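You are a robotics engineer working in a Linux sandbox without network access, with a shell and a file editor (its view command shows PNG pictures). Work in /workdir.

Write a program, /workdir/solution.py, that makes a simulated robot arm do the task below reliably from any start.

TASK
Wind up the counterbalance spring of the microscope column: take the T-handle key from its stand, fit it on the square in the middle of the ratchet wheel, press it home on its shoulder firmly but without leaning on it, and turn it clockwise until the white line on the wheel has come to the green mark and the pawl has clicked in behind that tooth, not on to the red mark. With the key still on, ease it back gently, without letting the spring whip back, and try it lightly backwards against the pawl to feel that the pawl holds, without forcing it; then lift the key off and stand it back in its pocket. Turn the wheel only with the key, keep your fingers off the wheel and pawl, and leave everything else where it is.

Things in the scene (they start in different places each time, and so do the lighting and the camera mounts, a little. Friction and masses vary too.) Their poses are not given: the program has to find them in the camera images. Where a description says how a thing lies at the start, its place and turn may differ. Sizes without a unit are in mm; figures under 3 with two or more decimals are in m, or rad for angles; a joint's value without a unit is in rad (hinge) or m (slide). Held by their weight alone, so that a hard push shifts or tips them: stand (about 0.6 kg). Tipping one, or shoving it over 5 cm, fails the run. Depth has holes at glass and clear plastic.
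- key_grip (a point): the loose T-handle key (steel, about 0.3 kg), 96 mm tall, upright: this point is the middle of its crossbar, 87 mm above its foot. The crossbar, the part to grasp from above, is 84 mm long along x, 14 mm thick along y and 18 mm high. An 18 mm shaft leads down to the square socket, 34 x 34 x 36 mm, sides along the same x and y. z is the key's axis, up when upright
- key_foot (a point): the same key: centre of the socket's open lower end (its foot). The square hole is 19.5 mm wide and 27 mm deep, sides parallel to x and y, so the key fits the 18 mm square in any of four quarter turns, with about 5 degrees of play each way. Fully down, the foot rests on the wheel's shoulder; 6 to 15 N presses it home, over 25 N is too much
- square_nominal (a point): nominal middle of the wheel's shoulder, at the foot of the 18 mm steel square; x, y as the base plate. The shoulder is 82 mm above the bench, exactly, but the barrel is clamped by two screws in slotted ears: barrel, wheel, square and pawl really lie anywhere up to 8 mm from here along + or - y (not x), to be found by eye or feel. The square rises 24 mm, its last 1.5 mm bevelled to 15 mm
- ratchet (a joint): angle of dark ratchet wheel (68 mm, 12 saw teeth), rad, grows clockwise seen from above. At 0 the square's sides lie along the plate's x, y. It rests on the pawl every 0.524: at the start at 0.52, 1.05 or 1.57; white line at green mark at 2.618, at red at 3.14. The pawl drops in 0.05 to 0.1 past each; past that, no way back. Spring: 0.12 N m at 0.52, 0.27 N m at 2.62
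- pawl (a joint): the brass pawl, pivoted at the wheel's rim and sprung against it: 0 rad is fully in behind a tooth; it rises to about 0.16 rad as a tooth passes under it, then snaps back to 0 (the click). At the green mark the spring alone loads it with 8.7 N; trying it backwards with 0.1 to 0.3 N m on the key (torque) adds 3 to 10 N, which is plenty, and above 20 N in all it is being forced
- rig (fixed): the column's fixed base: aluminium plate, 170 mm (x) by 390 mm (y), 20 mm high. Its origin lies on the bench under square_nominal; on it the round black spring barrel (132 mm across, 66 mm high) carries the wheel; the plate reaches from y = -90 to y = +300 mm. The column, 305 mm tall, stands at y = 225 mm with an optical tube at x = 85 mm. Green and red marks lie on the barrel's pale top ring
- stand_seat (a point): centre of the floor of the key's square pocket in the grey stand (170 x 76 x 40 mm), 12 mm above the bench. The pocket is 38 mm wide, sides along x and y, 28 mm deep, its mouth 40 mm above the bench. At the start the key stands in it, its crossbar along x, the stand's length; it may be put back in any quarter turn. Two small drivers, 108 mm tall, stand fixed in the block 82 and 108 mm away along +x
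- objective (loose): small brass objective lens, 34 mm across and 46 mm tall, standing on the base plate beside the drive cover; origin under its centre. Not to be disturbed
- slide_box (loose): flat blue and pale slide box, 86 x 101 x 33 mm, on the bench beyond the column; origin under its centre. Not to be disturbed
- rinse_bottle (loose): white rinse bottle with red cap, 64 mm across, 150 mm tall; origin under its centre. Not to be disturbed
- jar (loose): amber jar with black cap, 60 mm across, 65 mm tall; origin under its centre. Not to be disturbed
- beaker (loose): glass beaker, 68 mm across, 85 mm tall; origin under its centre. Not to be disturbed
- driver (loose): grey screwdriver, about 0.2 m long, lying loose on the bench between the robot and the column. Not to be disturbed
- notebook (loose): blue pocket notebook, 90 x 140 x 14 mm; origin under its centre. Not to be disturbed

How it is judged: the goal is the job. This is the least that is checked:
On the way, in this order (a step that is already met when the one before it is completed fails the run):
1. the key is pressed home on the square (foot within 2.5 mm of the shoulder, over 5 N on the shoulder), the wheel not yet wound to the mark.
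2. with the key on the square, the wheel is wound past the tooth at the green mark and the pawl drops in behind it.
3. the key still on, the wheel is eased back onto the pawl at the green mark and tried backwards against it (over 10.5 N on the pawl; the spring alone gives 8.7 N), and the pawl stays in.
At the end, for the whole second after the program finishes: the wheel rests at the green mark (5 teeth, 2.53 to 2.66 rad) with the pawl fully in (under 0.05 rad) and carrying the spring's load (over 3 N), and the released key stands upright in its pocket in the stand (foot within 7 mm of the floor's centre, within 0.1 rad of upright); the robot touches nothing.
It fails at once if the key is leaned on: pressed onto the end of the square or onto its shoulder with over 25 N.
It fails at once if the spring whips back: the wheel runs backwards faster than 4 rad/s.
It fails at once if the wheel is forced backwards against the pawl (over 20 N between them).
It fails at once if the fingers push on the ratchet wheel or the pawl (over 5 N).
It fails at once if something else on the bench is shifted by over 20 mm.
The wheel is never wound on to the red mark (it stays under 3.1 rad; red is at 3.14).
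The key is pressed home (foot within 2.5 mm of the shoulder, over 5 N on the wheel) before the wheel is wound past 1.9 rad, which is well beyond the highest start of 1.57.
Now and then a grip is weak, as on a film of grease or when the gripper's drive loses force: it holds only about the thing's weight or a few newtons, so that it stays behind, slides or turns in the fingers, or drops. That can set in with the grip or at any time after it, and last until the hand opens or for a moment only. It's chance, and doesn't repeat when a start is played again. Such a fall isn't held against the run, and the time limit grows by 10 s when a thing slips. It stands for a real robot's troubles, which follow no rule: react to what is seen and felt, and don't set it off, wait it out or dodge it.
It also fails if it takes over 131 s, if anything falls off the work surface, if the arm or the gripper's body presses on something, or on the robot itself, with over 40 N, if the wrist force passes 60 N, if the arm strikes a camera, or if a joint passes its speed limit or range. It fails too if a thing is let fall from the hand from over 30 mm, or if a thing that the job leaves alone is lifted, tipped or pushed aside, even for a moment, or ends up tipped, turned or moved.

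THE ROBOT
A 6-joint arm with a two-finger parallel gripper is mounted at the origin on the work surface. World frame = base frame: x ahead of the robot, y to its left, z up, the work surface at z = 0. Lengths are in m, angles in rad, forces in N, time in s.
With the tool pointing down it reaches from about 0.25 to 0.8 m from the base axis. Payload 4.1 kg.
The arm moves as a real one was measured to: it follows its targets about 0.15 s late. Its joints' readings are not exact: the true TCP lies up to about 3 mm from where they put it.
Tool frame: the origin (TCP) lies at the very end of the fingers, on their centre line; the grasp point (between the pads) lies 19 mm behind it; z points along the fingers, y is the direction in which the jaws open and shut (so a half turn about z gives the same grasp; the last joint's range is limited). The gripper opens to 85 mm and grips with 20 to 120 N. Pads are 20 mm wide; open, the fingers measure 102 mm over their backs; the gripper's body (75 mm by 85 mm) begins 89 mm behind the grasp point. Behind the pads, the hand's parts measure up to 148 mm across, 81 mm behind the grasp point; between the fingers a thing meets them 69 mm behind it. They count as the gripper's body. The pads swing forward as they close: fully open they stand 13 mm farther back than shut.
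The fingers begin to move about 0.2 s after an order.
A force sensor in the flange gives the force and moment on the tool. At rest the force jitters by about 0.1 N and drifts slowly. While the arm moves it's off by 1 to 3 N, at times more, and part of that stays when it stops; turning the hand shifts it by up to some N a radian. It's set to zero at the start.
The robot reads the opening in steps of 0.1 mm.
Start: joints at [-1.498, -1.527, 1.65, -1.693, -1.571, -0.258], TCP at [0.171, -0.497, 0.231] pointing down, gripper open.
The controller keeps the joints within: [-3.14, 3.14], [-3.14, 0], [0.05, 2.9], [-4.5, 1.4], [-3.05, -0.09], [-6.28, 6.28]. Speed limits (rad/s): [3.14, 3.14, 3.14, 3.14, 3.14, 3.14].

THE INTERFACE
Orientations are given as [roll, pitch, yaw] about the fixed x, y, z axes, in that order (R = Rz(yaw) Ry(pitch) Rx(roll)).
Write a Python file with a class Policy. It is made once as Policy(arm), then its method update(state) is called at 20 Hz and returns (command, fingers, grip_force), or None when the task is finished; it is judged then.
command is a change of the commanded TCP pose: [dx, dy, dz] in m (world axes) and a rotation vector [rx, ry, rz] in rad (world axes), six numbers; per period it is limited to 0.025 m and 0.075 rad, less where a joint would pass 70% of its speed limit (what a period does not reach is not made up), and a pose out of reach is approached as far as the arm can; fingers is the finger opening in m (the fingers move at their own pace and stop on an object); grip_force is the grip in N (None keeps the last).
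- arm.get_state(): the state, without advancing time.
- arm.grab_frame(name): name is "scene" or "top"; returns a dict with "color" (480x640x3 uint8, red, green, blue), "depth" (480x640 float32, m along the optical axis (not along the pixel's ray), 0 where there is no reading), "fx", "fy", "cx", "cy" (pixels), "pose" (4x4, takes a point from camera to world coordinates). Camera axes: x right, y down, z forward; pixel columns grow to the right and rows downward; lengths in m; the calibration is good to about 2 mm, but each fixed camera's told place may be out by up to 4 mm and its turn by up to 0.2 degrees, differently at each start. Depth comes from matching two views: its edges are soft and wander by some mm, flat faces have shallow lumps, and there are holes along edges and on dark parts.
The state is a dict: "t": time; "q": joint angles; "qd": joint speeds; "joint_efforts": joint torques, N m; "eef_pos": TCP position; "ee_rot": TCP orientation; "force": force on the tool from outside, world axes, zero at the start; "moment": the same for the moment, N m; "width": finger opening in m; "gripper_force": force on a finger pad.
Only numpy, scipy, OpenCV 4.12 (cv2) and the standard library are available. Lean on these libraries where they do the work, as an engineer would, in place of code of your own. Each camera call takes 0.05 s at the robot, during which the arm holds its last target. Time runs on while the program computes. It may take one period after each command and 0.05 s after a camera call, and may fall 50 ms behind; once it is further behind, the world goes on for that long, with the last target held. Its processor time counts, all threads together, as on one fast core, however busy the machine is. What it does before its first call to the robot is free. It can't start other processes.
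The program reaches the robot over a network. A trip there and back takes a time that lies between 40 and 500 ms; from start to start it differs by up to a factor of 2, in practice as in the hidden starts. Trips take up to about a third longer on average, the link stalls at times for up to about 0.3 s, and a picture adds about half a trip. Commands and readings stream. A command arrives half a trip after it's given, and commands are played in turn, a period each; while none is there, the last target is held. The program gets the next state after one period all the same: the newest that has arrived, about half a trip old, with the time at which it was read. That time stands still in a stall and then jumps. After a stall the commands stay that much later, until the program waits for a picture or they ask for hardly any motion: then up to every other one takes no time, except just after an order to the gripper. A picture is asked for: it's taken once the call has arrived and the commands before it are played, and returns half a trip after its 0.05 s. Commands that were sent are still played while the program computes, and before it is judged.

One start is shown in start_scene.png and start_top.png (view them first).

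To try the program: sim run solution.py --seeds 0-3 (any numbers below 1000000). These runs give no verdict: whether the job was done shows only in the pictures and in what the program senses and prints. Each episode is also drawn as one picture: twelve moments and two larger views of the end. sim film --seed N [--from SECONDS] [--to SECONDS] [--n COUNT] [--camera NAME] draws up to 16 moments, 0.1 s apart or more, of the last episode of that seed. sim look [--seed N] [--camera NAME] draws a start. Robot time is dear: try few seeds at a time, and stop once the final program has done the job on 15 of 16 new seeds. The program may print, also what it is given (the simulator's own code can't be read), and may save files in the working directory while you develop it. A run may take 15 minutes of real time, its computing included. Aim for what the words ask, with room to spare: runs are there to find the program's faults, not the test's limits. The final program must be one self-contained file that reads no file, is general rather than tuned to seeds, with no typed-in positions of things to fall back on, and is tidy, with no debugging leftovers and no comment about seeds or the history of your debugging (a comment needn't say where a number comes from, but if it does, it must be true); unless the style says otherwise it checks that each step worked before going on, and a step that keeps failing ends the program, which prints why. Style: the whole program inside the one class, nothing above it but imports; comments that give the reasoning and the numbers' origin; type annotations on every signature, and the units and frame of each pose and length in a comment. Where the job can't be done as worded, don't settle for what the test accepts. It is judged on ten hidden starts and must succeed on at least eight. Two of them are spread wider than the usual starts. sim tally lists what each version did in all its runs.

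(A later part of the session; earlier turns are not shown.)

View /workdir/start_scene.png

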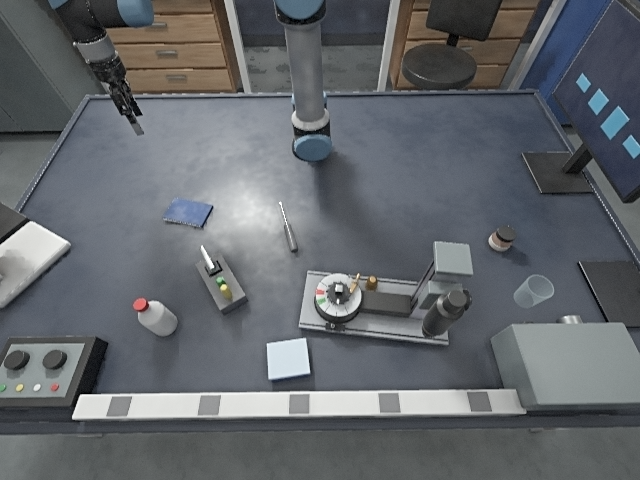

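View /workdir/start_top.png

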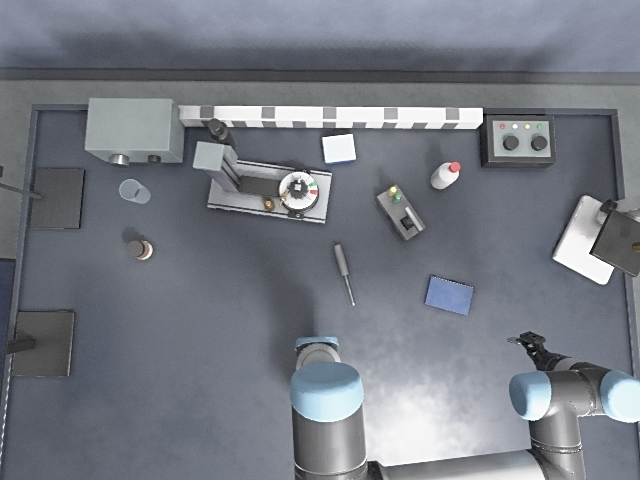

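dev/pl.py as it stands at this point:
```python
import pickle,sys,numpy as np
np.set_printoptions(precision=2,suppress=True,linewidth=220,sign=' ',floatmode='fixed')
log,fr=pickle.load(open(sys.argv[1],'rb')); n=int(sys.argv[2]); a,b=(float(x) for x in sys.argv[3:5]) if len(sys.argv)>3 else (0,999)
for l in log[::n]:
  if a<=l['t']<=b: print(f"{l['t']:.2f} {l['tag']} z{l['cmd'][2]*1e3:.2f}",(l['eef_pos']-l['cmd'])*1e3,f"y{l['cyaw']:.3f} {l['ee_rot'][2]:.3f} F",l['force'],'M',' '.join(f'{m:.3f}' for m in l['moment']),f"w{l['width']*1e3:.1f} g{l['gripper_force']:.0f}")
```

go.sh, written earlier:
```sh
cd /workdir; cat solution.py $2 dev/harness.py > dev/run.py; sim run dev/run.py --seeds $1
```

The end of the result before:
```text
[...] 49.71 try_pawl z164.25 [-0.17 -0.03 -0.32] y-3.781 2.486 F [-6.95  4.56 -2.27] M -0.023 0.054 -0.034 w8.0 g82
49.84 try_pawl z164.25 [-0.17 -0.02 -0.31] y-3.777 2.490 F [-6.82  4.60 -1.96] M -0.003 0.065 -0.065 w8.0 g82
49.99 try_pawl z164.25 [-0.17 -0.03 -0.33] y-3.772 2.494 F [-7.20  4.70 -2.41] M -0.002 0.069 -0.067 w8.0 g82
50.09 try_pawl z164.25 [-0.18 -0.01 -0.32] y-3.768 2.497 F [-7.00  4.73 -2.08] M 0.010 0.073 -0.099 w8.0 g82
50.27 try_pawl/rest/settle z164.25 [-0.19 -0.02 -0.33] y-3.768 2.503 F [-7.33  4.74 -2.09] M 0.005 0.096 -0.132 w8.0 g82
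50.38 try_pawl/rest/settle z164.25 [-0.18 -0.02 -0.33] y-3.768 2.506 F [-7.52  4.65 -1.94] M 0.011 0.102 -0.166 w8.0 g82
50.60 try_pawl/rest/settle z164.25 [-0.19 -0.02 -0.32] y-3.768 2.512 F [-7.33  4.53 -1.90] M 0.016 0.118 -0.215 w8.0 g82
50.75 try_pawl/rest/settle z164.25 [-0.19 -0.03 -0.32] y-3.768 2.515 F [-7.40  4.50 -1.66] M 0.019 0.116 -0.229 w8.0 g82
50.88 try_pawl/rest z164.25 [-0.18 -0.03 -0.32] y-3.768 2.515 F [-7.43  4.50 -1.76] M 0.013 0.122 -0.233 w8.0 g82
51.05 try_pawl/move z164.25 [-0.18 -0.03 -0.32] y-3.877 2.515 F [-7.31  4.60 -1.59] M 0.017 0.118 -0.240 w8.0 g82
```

```bash
cd /workdir; cat > dev/wt.py <<'E'

B0=Policy
class Policy(B0):
    def _job(s):
        s._survey(s._look()); k=s.key0
        for d in (0,.003,.007,.011,-.003):
            yield from (s._grasp(k[:2],k[2],.012) if d==0 else s._move([*k[:2],.093+d]))
            if d: yield from s._close()
            yield from s._move(s.pos+[0,0,.005]); r=yield from s._rest(); print(d,s.state['width'],s.state['gripper_force'],r[:6])
            yield from s._move(s.pos-[0,0,.0045]); yield from s._release()
E
sh dev/go.sh 2-2 dev/wt.py; sh dev/go.sh 3-7
cat > dev/tl.py <<'E'
import pickle,sys,itertools
for f in sys.argv[1:]:
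    log,_=pickle.load(open(f,'rb'))
    print(f,' '.join(f"{k}@{next(g)['t']:.1f}" for k,g in itertools.groupby(log,lambda l:'/'.join([x for x in l['tag'].split('/')[:2] if x not in('move','rest','settle')]))))
    print('   width',[(round(l['t'],1),round(l['width']*1e3,1),round(l['gripper_force'])) for l,p in zip(log[1:],log) if (abs(l['width']-p['width'])>.00015 or abs(l['gripper_force']-p['gripper_force'])>5) and 'fingers' not in l['tag'] and l['t']>5][:30])
E
python3 dev/tl.py dev/logs/l00[02-6].pkl
```

```text
seed 2: ran (24.65 s, 0.08 s of it while the program computed)
  peaks (forces smoothed over 0.04 s; joint_speed as a share of its limit): {'wrist_N': 7.21, 'joint_speed': 0.22}
  printed:
    /workdir/dev/logs/l001.pkl
    survey [0.62806866 0.01876651] 6.037827343140344 2 [ 0.53591142 -0.28528118  0.02677468]
    0 0.007991000000000002 81.61058620404219 [-0.40877123  1.75065222 -3.31429676 -0.01839951 -0.00811562 -0.01044243]
    0.003 0.007598000000000001 81.04088954673443 [-0.11472335  1.62118372 -3.69961855 -0.0147069  -0.00916355 -0.00734737]
    0.007 0.006812 82.32075140811503 [-8.13981507e-02  1.77879492e+00 -3.57672044e+00 -1.18109156e-02
     -7.03023448e-03 -2.62889847e-03]
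    0.011 0.006157000000000001 81.86969162910827 [-0.27445215  1.81752153 -3.59665823 -0.01742874 -0.00763944 -0.00564208]
    -0.003 0.008253000000000002 82.34559777018148 [-2.81068862e-01  1.87476685e+00 -3.21860655e+00 -2.04070938e-02
     -1.08179319e-02 -3.99420450e-04]
    Done: the wheel rests at the green mark and the key is back in its pocket.
seed 2 drawn, picture: /workdir/pics/film_16_2.png
1 run
seed 3: ran (69.93 s, 0.1 s of it while the program computed)
  peaks (forces smoothed over 0.04 s; joint_speed as a share of its limit): {'wrist_N': 14.23, 'joint_speed': 0.55}
  printed:
    /workdir/dev/logs/l004.pkl
    survey [0.58573671 0.01668975] 6.328846299231328 2 [ 0.56552383 -0.24809285  0.48487536]
    top 0.18761462149146158
    felt-seen [0.11157488 0.47401994]
    seat 0.16368002851467636 0.16361462149146158
    press 9.824480886032648
    axis [ 0.61375556 -0.03876834 -0.16250489 -0.37059397] -4.1431292127346495
    try -0.27063489831613613
    pocket 0.09379982091538075
    Done: the wheel rests at the green mark and the key is back in its pocket.
seed 4: ran (74.93 s, 0.11 s of it while the program computed)
  peaks (forces smoothed over 0.04 s; joint_speed as a share of its limit): {'wrist_N': 18.35, 'joint_speed': 0.39}
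  printed:
    /workdir/dev/logs/l005.pkl
    survey [0.5547637  0.19232666] 6.0283050338179125 3 [ 0.50216312 -0.19864403 -0.13676795]
    top 0.18776496993863398
    felt-seen [-0.78076296  0.98154939]
    seat 0.16391211415511853 0.163764969938634
    press 10.38943278964446
    axis [ 1.18574279  1.2305736  -2.33288223 -0.16596735] -1.3020778245582714
    try -0.2527977561724968
    pocket 0.09366096375553815
    Done: the wheel rests at the green mark and the key is back in its pocket.
seed 5: ran (60.34 s, 0.1 s of it while the program computed)
  peaks (forces smoothed over 0.04 s; joint_speed as a share of its limit): {'wrist_N': 9.95, 'joint_speed': 0.32}
  printed:
    /workdir/dev/logs/l003.pkl
    survey [0.704822   0.11670454] 6.155751781089625 2 [ 0.56941033 -0.33636805 -0.02558194]
    top 0.18797982676334574
    felt-seen [-0.2204504   1.38880704]
    seat 0.16404240800687486 0.16397982676334574
    press 11.877519821355865
    axis [ 0.32719219  1.47046926 -0.33605696  0.15180847] -1.1746310772865578
    try -0.27134617639488473
    pocket 0.12160474204443811
    Stopped: no pocket
seed 6: ran (8.45 s, 0.1 s of it while the program computed)
  peaks (forces smoothed over 0.04 s; joint_speed as a share of its limit): {'wrist_N': 3.56, 'joint_speed': 0.24}
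  printed:
    Traceback (most recent call last):
      File "/workdir/dev/run.py", line 457, in update
        try: r=Base.update(s,st)
               ~~~~~~~~~~~^^^^^^
      File "/workdir/dev/run.py", line 79, in update
        return next(self.script, None)
      File "/workdir/dev/run.py", line 85, in _run
        yield from self._job()
      File "/workdir/dev/run.py", line 97, in _job
        yield from self._fit_key()
      File "/workdir/dev/run.py", line 126, in _fit_key
        yield from self._carry(centre + 0.014 * sides[0], above, yaw)
      File "/workdir/dev/run.py", line 234, in _carry
        yield from self._move([*self.pos[:2], max(high, self.pos[2])], speed=0.15)
      File "/workdir/dev/run.py", line 258, in _move
        yield self._step(start + share * shift, start_yaw + share * turn)
              ~~~~~~~~~~^^^^^^^^^^^^^^^^^^^^^^^^^^^^^^^^^^^^^^^^^^^^^^^^^
      File "/workdir/dev/run.py", line 243, in _step
        raise self.Slip("the key has left the fingers")
    program.Policy.Slip: the key has left the fingers
    /workdir/dev/logs/l002.pkl
    survey [0.51345922 0.12036112] 6.211072718349216 1 [ 0.5148095  -0.45589505  0.32779977]
    Traceback (most recent call last):
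      File "/workdir/dev/run.py", line 457, in update
        try: r=Base.update(s,st)
               ~~~~~~~~~~~^^^^^^
      File "/workdir/dev/run.py", line 79, in update
        return next(self.script, None)
      File "/workdir/dev/run.py", line 85, in _run
        yield from self._job()
      File "/workdir/dev/run.py", line 97, in _job
        yield from self._fit_key()
      File "/workdir/dev/run.py", line 126, in _fit_key
        yield from self._carry(centre + 0.014 * sides[0], above, yaw)
      File "/workdir/dev/run.py", line 234, in _carry
        yield from self._move([*self.pos[:2], max(high, self.pos[2])], speed=0.15)
      File "/workdir/dev/run.py", line 258, in _move
        yield self._step(start + share * shift, start_yaw + share * turn)
              ~~~~~~~~~~^^^^^^^^^^^^^^^^^^^^^^^^^^^^^^^^^^^^^^^^^^^^^^^^^
      File "/workdir/dev/run.py", line 243, in _step
        raise self.Slip("the key has left the fingers")
    program.Policy.Slip: the key has left the fingers
seed 7: ran (70.26 s, 0.07 s of it while the program computed)
  peaks (forces smoothed over 0.04 s; joint_speed as a share of its limit): {'wrist_N': 17.63, 'joint_speed': 0.3}
  printed:
    /workdir/dev/logs/l006.pkl
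    survey [0.47589332 0.0971166 ] 6.117929432592759 3 [ 0.62602381 -0.32182281 -0.1007789 ]
    top 0.18696090203601046
    felt-seen [-1.16158682  0.49521029]
    seat 0.16313197163553908 0.16296090203601046
    press 9.047906844290715
    axis [ 1.83471654  0.88638204 -3.39871141 -0.18343868] -1.212453425783425
    try -0.20116506452023195
    pocket 0.09392072443636051
    Done: the wheel rests at the green mark and the key is back in its pocket.
seed 3 drawn, picture: /workdir/pics/film_21_3.png
seed 4 drawn, picture: /workdir/pics/film_21_4.png
seed 5 drawn, picture: /workdir/pics/film_21_5.png
seed 6 drawn, picture: /workdir/pics/film_21_6.png
seed 7 drawn, picture: /workdir/pics/film_21_7.png
5 run
dev/logs/l000.pkl @0.0 grasp@1.1 grasp/close@5.0 fit_key/carry@5.9 fit_key/descend@9.9 fit_key@16.2 fit_key/touch_side@17.0 fit_key@21.8 fit_key/touch_side@22.9 fit_key@27.4 fit_key/descend@28.5 fit_key@31.3 press_home@32.4 press_home/descend@33.4 press_home@35.1 wind@37.0 try_pawl@42.3 put_away@51.1 put_away/carry@52.1 put_away/descend@55.9 put_away@67.0 put_away/release@67.2 put_away@68.2
   width []
dev/logs/l002.pkl @0.0 grasp@0.9 grasp/close@5.0 fit_key/carry@5.9
   width [(5.9, 12.7, 22), (6.0, 13.1, 14), (6.0, 12.8, 16), (6.1, 12.4, 23), (6.6, 11.9, 24), (6.7, 10.9, 23), (6.8, 0.9, 0)]
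dev/logs/l003.pkl @0.0 grasp@1.1 grasp/close@4.7 fit_key/carry@5.7 fit_key/descend@9.8 fit_key@15.0 fit_key/touch_side@15.8 fit_key@20.6 fit_key/touch_side@21.7 fit_key@26.4 fit_key/descend@27.4 fit_key@29.8 press_home@30.9 press_home/descend@31.8 press_home@33.2 wind@35.2 try_pawl@40.5 put_away@49.2 put_away/carry@50.2 put_away/descend@54.0
   width []
dev/logs/l004.pkl @0.0 grasp@1.0 grasp/close@4.8 fit_key/carry@5.7 fit_key/descend@8.6 fit_key@15.7 fit_key/touch_side@16.4 fit_key@20.6 fit_key/touch_side@21.8 fit_key@26.2 fit_key/descend@27.2 fit_key@30.0 press_home@31.2 press_home/descend@32.1 press_home@34.0 wind@35.9 try_pawl@41.2 put_away@50.1 put_away/carry@51.2 put_away/descend@54.2 put_away@65.6 put_away/release@65.8 put_away@66.7
   width []
dev/logs/l005.pkl @0.0 grasp@1.0 grasp/close@4.8 fit_key/carry@5.7 fit_key/descend@9.5 fit_key@16.5 fit_key/touch_side@17.2 fit_key@21.9 fit_key/touch_side@23.0 fit_key@27.9 fit_key/descend@28.9 fit_key@31.7 press_home@33.0 press_home/descend@33.8 press_home@35.9 wind@37.9 try_pawl@41.8 put_away@51.0 put_away/carry@52.0 put_away/descend@55.6 put_away@70.7 put_away/release@70.8 put_away@71.8
   width []
dev/logs/l006.pkl @0.0 grasp@0.9 grasp/close@4.7 fit_key/carry@5.6 fit_key/descend@9.6 fit_key@18.6 fit_key/touch_side@19.3 fit_key@23.8 fit_key/touch_side@24.9 fit_key@29.3 fit_key/descend@30.3 fit_key@33.4 press_home@34.7 press_home/descend@35.5 press_home@37.9 wind@39.8 try_pawl@43.8 put_away@52.6 put_away/carry@53.6 put_away/descend@57.5 put_away@66.2 put_away/release@66.3 put_away@67.2
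   width []
```

```bash
cd /workdir; python3 dev/pl.py dev/logs/l002.pkl 2 5 8; echo; python3 dev/pl.py dev/logs/l003.pkl 2 4.8 7;echo;  python3 dev/pl.py dev/logs/l003.pkl 4 54 61; python3 - <<'E'
import pickle,numpy as np
np.set_printoptions(precision=2,suppress=True)
for n in (0,3,4,5,6):
    log,_=pickle.load(open(f'dev/logs/l00{n}.pkl','rb'))
    c=[l for l in log if 'grasp/close' in l['tag']]; d=[l for l in log if 'put_away/descend' in l['tag']]
    R=np.array([[np.cos(c[0]['cyaw']),-np.sin(c[0]['cyaw'])],[np.sin(c[0]['cyaw']),np.cos(c[0]['cyaw'])]])
    sf=lambda a,b:R.T@np.array([-(a['moment']-b['moment'])[1],(a['moment']-b['moment'])[0]])/.34
    lift=[l for l in log if 'fit_key/carry' in l['tag'] and .096<l['eef_pos'][2]<.118]
    print(n,'lift',[sf(l,c[0]) for l in lift],'ret',R.T@(d[0]['cmd']-c[0]['cmd'])[:2]*1e3,'inpocket',[sf(l,d[16]) for l in d[::25] if .097<l['eef_pos'][2]<.118][:2])
E
```

```text
5.01 grasp/close/await_fingers z93.00 [ 0.00 -0.01 -0.01] y0.328 0.328 F [-5.49 -2.04  0.38] M -0.079 0.164 -0.163 w40.0 g0
5.10 grasp/close/await_fingers z93.00 [ 0.00  0.00 -0.00] y0.328 0.328 F [-5.61 -2.04  0.53] M -0.093 0.174 -0.158 w40.0 g0
5.17 grasp/close/await_fingers z93.00 [ 0.01 -0.00 -0.01] y0.328 0.328 F [-5.60 -2.15  0.36] M -0.094 0.177 -0.162 w40.0 g0
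5.27 grasp/close/await_fingers z93.00 [ 0.02 -0.00 -0.01] y0.328 0.328 F [-5.81 -2.59  0.54] M -0.083 0.175 -0.163 w40.0 g0
5.42 grasp/close/await_fingers z93.00 [ 0.01 -0.00  0.00] y0.328 0.328 F [-5.64 -2.14  0.69] M -0.080 0.161 -0.164 w40.0 g0
5.50 grasp/close/await_fingers z93.00 [ 0.02  0.00  0.01] y0.328 0.328 F [-5.43 -2.09  0.39] M -0.092 0.169 -0.167 w39.4 g0
5.59 grasp/close/await_fingers z93.00 [ 0.01 -0.01  0.00] y0.328 0.328 F [-5.65 -2.04  0.68] M -0.085 0.173 -0.160 w26.6 g0
5.71 grasp/close/await_fingers z93.00 [ 0.10 -0.29  0.24] y0.328 0.328 F [-4.51 -3.98  3.68] M -0.649 -0.063 -0.155 w10.0 g56
5.79 grasp/close/await_fingers z93.00 [ 0.12 -0.38  0.42] y0.328 0.328 F [-5.58 -3.79  2.97] M -0.590 0.095 -0.156 w8.0 g83
5.89 grasp/close/await_fingers z93.00 [ 0.14 -0.40  0.41] y0.328 0.328 F [-5.00 -4.05  2.48] M -0.716 -0.016 -0.166 w8.0 g82
6.00 fit_key/carry/move z95.40 [ 0.04 -0.14 -2.24] y0.328 0.328 F [-5.27 -2.41  1.01] M -0.265 0.137 -0.167 w13.1 g14
6.10 fit_key/carry/move z102.04 [ 0.04 -0.16 -8.86] y0.328 0.328 F [-5.55 -2.08  1.76] M -0.199 0.189 -0.167 w12.4 g23
6.20 fit_key/carry/move z112.06 [  0.05  -0.16 -18.87] y0.328 0.328 F [-5.49 -2.22  1.57] M -0.228 0.166 -0.164 w12.3 g24
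6.30 fit_key/carry/move z124.63 [  0.06  -0.15 -31.43] y0.328 0.328 F [-5.60 -2.11  1.42] M -0.220 0.184 -0.165 w12.3 g24
6.42 fit_key/carry/move z138.89 [ -0.02  -0.03 -45.56] y0.328 0.328 F [-5.19 -2.46 -2.26] M -0.351 0.039 -0.160 w12.3 g24
6.51 fit_key/carry/move z154.00 [ -0.11   0.03 -59.07] y0.328 0.328 F [-5.09 -2.70 -2.72] M -0.437 0.025 -0.180 w12.3 g24
6.58 fit_key/carry/move z169.11 [ -0.12   0.04 -70.55] y0.328 0.328 F [-4.96 -3.15 -2.78] M -0.365 0.049 -0.166 w12.2 g24
6.72 fit_key/carry/move z183.37 [ -0.10   0.07 -73.60] y0.328 0.328 F [-4.97 -2.16 -2.42] M -0.178 0.095 -0.149 w10.9 g23

4.83 grasp/close/await_fingers z93.00 [-0.01 -0.01  0.01] y-0.026 -0.026 F [-1.56 -2.34  0.65] M -0.142 0.105 0.112 w40.0 g0
4.93 grasp/close/await_fingers z93.00 [-0.02 -0.01 -0.02] y-0.026 -0.026 F [-1.66 -2.67  0.69] M -0.137 0.103 0.113 w40.0 g0
5.03 grasp/close/await_fingers z93.00 [-0.01 -0.01 -0.01] y-0.026 -0.026 F [-1.58 -2.49  0.81] M -0.133 0.105 0.111 w40.0 g0
5.12 grasp/close/await_fingers z93.00 [-0.01  0.00  0.00] y-0.026 -0.026 F [-1.66 -2.55  0.73] M -0.146 0.101 0.117 w40.0 g0
5.23 grasp/close/await_fingers z93.00 [-0.02  0.00 -0.02] y-0.026 -0.026 F [-1.29 -2.71  0.45] M -0.137 0.110 0.115 w32.9 g0
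5.32 grasp/close/await_fingers z93.00 [-0.02 -0.00 -0.01] y-0.026 -0.026 F [-1.58 -2.58  0.66] M -0.134 0.094 0.115 w20.3 g0
5.40 grasp/close/await_fingers z93.00 [ 0.07 -0.19  0.32] y-0.026 -0.026 F [-3.45 -1.64  7.68] M 0.190 0.728 0.091 w8.9 g69
5.47 grasp/close/await_fingers z93.00 [ 0.05 -0.16  0.42] y-0.026 -0.026 F [-3.06 -2.18  4.94] M 0.021 0.586 0.106 w8.0 g82
5.62 grasp/close/await_fingers z93.00 [ 0.05 -0.16  0.42] y-0.026 -0.026 F [-2.96 -2.03  4.86] M 0.015 0.571 0.094 w8.0 g82
5.72 fit_key/carry/move z95.40 [ 0.05 -0.17 -1.96] y-0.026 -0.026 F [-2.93 -1.93  4.59] M 0.005 0.584 0.090 w8.0 g82
5.79 fit_key/carry/move z102.04 [ 0.05 -0.17 -8.61] y-0.026 -0.026 F [-2.81 -2.17  4.81] M 0.014 0.582 0.102 w8.0 g82
5.93 fit_key/carry/move z112.06 [  0.06  -0.16 -18.63] y-0.026 -0.026 F [-2.98 -2.17  4.98] M 0.010 0.582 0.093 w8.0 g82
6.01 fit_key/carry/move z124.63 [ -0.02  -0.08 -31.15] y-0.026 -0.026 F [-1.95 -2.65  0.31] M -0.207 0.315 0.092 w8.0 g82
6.13 fit_key/carry/move z138.89 [ -0.25   0.20 -43.40] y-0.026 -0.026 F [-1.48 -2.57 -3.56] M -0.168 0.097 0.116 w8.0 g82
6.22 fit_key/carry/move z154.00 [ -0.24   0.20 -53.32] y-0.026 -0.026 F [-1.86 -2.64 -3.84] M -0.176 0.090 0.107 w8.0 g82
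6.33 fit_key/carry/move z169.11 [ -0.19   0.16 -59.46] y-0.026 -0.026 F [-2.48 -2.34 -3.48] M -0.176 0.097 0.116 w8.0 g82
6.41 fit_key/carry/move z183.37 [ -0.14   0.11 -64.18] y-0.026 -0.026 F [-1.44 -2.80 -3.33] M -0.182 0.103 0.110 w8.0 g82
6.52 fit_key/carry/move z195.94 [ -0.09   0.06 -62.99] y-0.026 -0.026 F [-1.32 -2.81 -3.96] M -0.171 0.093 0.111 w8.0 g82
6.62 fit_key/carry/move z205.96 [ -0.03   0.04 -57.51] y-0.026 -0.026 F [-0.82 -1.98 -3.29] M -0.197 0.076 0.117 w8.0 g82
6.73 fit_key/carry/move z212.60 [  0.05  -0.05 -48.22] y-0.026 -0.026 F [-2.20 -3.12 -1.48] M -0.192 0.096 0.116 w8.0 g82
6.83 fit_key/carry/move z215.00 [ -0.02   0.03 -39.52] y-0.026 -0.026 F [-1.48 -2.95 -4.44] M -0.196 0.087 0.111 w8.0 g82
6.91 fit_key/carry/move z215.00 [ -0.51  -1.69 -30.77] y-0.024 -0.026 F [-1.31 -2.29 -3.80] M -0.174 0.074 0.108 w8.0 g82

54.00 put_away/carry/move z139.86 [-0.02 -0.00 51.96] y-0.026 -0.026 F [-1.56 -2.84 -2.25] M -0.158 0.119 0.118 w8.0 g82
54.00 put_away/descend/rest/settle z135.00 [-0.02 -0.00 56.82] y-0.026 -0.026 F [-1.56 -2.84 -2.25] M -0.158 0.119 0.118 w8.0 g82
54.37 put_away/descend/rest/settle z135.00 [-0.26  0.21 19.54] y-0.026 -0.026 F [-1.45 -2.57 -2.64] M -0.154 0.126 0.126 w8.0 g82
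54.61 put_away/descend/rest/settle z135.00 [-0.07  0.04 10.43] y-0.026 -0.026 F [-1.48 -3.09 -2.84] M -0.162 0.121 0.120 w8.0 g82
54.81 put_away/descend/rest/settle z135.00 [-0.21  0.17  1.04] y-0.026 -0.026 F [-1.70 -2.11 -2.63] M -0.138 0.107 0.115 w8.0 g82
54.98 put_away/descend/rest/settle z135.00 [-0.16  0.14 -0.20] y-0.026 -0.026 F [-1.81 -2.69 -2.44] M -0.151 0.118 0.121 w8.0 g82
55.23 put_away/descend/rest/settle z135.00 [-0.16  0.11 -0.34] y-0.026 -0.026 F [-1.74 -2.63 -2.33] M -0.164 0.119 0.128 w8.0 g82
55.42 put_away/descend/rest z135.00 [-0.14  0.13 -0.34] y-0.026 -0.026 F [-2.02 -2.57 -2.33] M -0.157 0.125 0.128 w8.0 g82
55.62 put_away/descend z133.79 [-0.15  0.11  0.89] y-0.026 -0.026 F [-1.95 -2.62 -2.77] M -0.152 0.114 0.130 w8.0 g82
55.83 put_away/descend z132.59 [-0.13  0.10  2.05] y-0.026 -0.026 F [-1.72 -2.86 -2.43] M -0.166 0.112 0.124 w8.0 g82
56.02 put_away/descend z131.98 [-0.15  0.12  1.81] y-0.026 -0.026 F [-1.91 -2.42 -2.66] M -0.154 0.102 0.117 w8.0 g82
56.22 put_away/descend z130.88 [-0.15  0.13  1.76] y-0.026 -0.026 F [-2.12 -2.86 -2.36] M -0.177 0.118 0.124 w8.0 g82
56.43 put_away/descend z129.97 [-0.14  0.12  1.83] y-0.026 -0.026 F [-1.72 -2.84 -2.15] M -0.155 0.122 0.119 w8.0 g82
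56.62 put_away/descend z129.06 [-0.15  0.11  1.83] y-0.026 -0.026 F [-2.10 -2.75 -2.12] M -0.170 0.121 0.123 w8.0 g82
56.83 put_away/descend z127.99 [-0.16  0.12  1.86] y-0.026 -0.026 F [-1.56 -3.00 -2.24] M -0.165 0.107 0.127 w8.0 g82
57.02 put_away/descend z127.09 [-0.15  0.13  1.86] y-0.026 -0.026 F [-1.77 -2.56 -2.69] M -0.157 0.113 0.113 w8.0 g82
57.21 put_away/descend z126.25 [-0.15  0.11  1.83] y-0.026 -0.026 F [-1.66 -2.37 -2.38] M -0.154 0.106 0.119 w8.0 g82
57.41 put_away/descend z125.25 [-0.15  0.11  1.91] y-0.026 -0.026 F [-1.64 -2.79 -2.50] M -0.155 0.126 0.116 w8.0 g82
57.63 put_away/descend z124.42 [-0.16  0.12  1.73] y-0.026 -0.026 F [-2.02 -2.37 -2.35] M -0.138 0.116 0.118 w8.0 g82
57.83 put_away/descend z123.35 [-0.15  0.12  1.86] y-0.026 -0.026 F [-1.69 -2.52 -2.51] M -0.154 0.120 0.110 w8.0 g82
57.99 put_away/descend z122.50 [-0.16  0.12  2.02] y-0.026 -0.026 F [-1.68 -2.73 -2.40] M -0.157 0.114 0.125 w8.0 g82
58.23 put_away/descend z121.62 [-0.16  0.12  1.72] y-0.026 -0.026 F [-2.20 -2.62 -2.33] M -0.150 0.119 0.125 w8.0 g82
58.40 put_away/descend z120.69 [-0.15  0.12  1.86] y-0.026 -0.026 F [-2.05 -2.18 -2.42] M -0.146 0.105 0.117 w8.0 g82
58.60 put_away/descend z119.80 [-0.16  0.12  1.93] y-0.026 -0.026 F [-2.17 -2.54 -2.61] M -0.153 0.116 0.121 w8.0 g82
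0 lift [array([-0.01,  0.89]), array([-0.  ,  0.59]), array([-0.01,  0.28]), array([-0.03,  0.03]), array([-0.02,  0.04])] ret [0.   0.56] inpocket [array([ 0.05, -0.02]), array([ 0.04, -0.  ])]
3 lift [array([-0.  , -0.14]), array([ 0.03, -0.13]), array([ 0.07, -0.16]), array([ 0.01, -0.13]), array([ 0.04, -0.14])] ret [-0.    1.46] inpocket []
4 lift [array([-0.03,  0.05]), array([0.  , 0.02]), array([-0.01,  0.07]), array([0.01, 0.04]), array([-0.  ,  0.02])] ret [0.   0.22] inpocket [array([-0.02, -0.01]), array([-0.04, -0.01])]
5 lift [array([-0.  , -0.03]), array([-0.04, -0.01]), array([ 0.01, -0.06]), array([ 0.02, -0.03]), array([0.01, 0.03]), array([ 0.  , -0.03])] ret [0.   1.36] inpocket [array([-0.05, -0.03]), array([-0.05, -0.02])]
6 lift [array([-0.07, -0.07]), array([-0.03, -0.05]), array([-0.05, -0.04]), array([-0.07, -0.04]), array([-0.05, -0.05])] ret [0.   0.97] inpocket [array([0.  , 0.01]), array([0.02, 0.05])]
```

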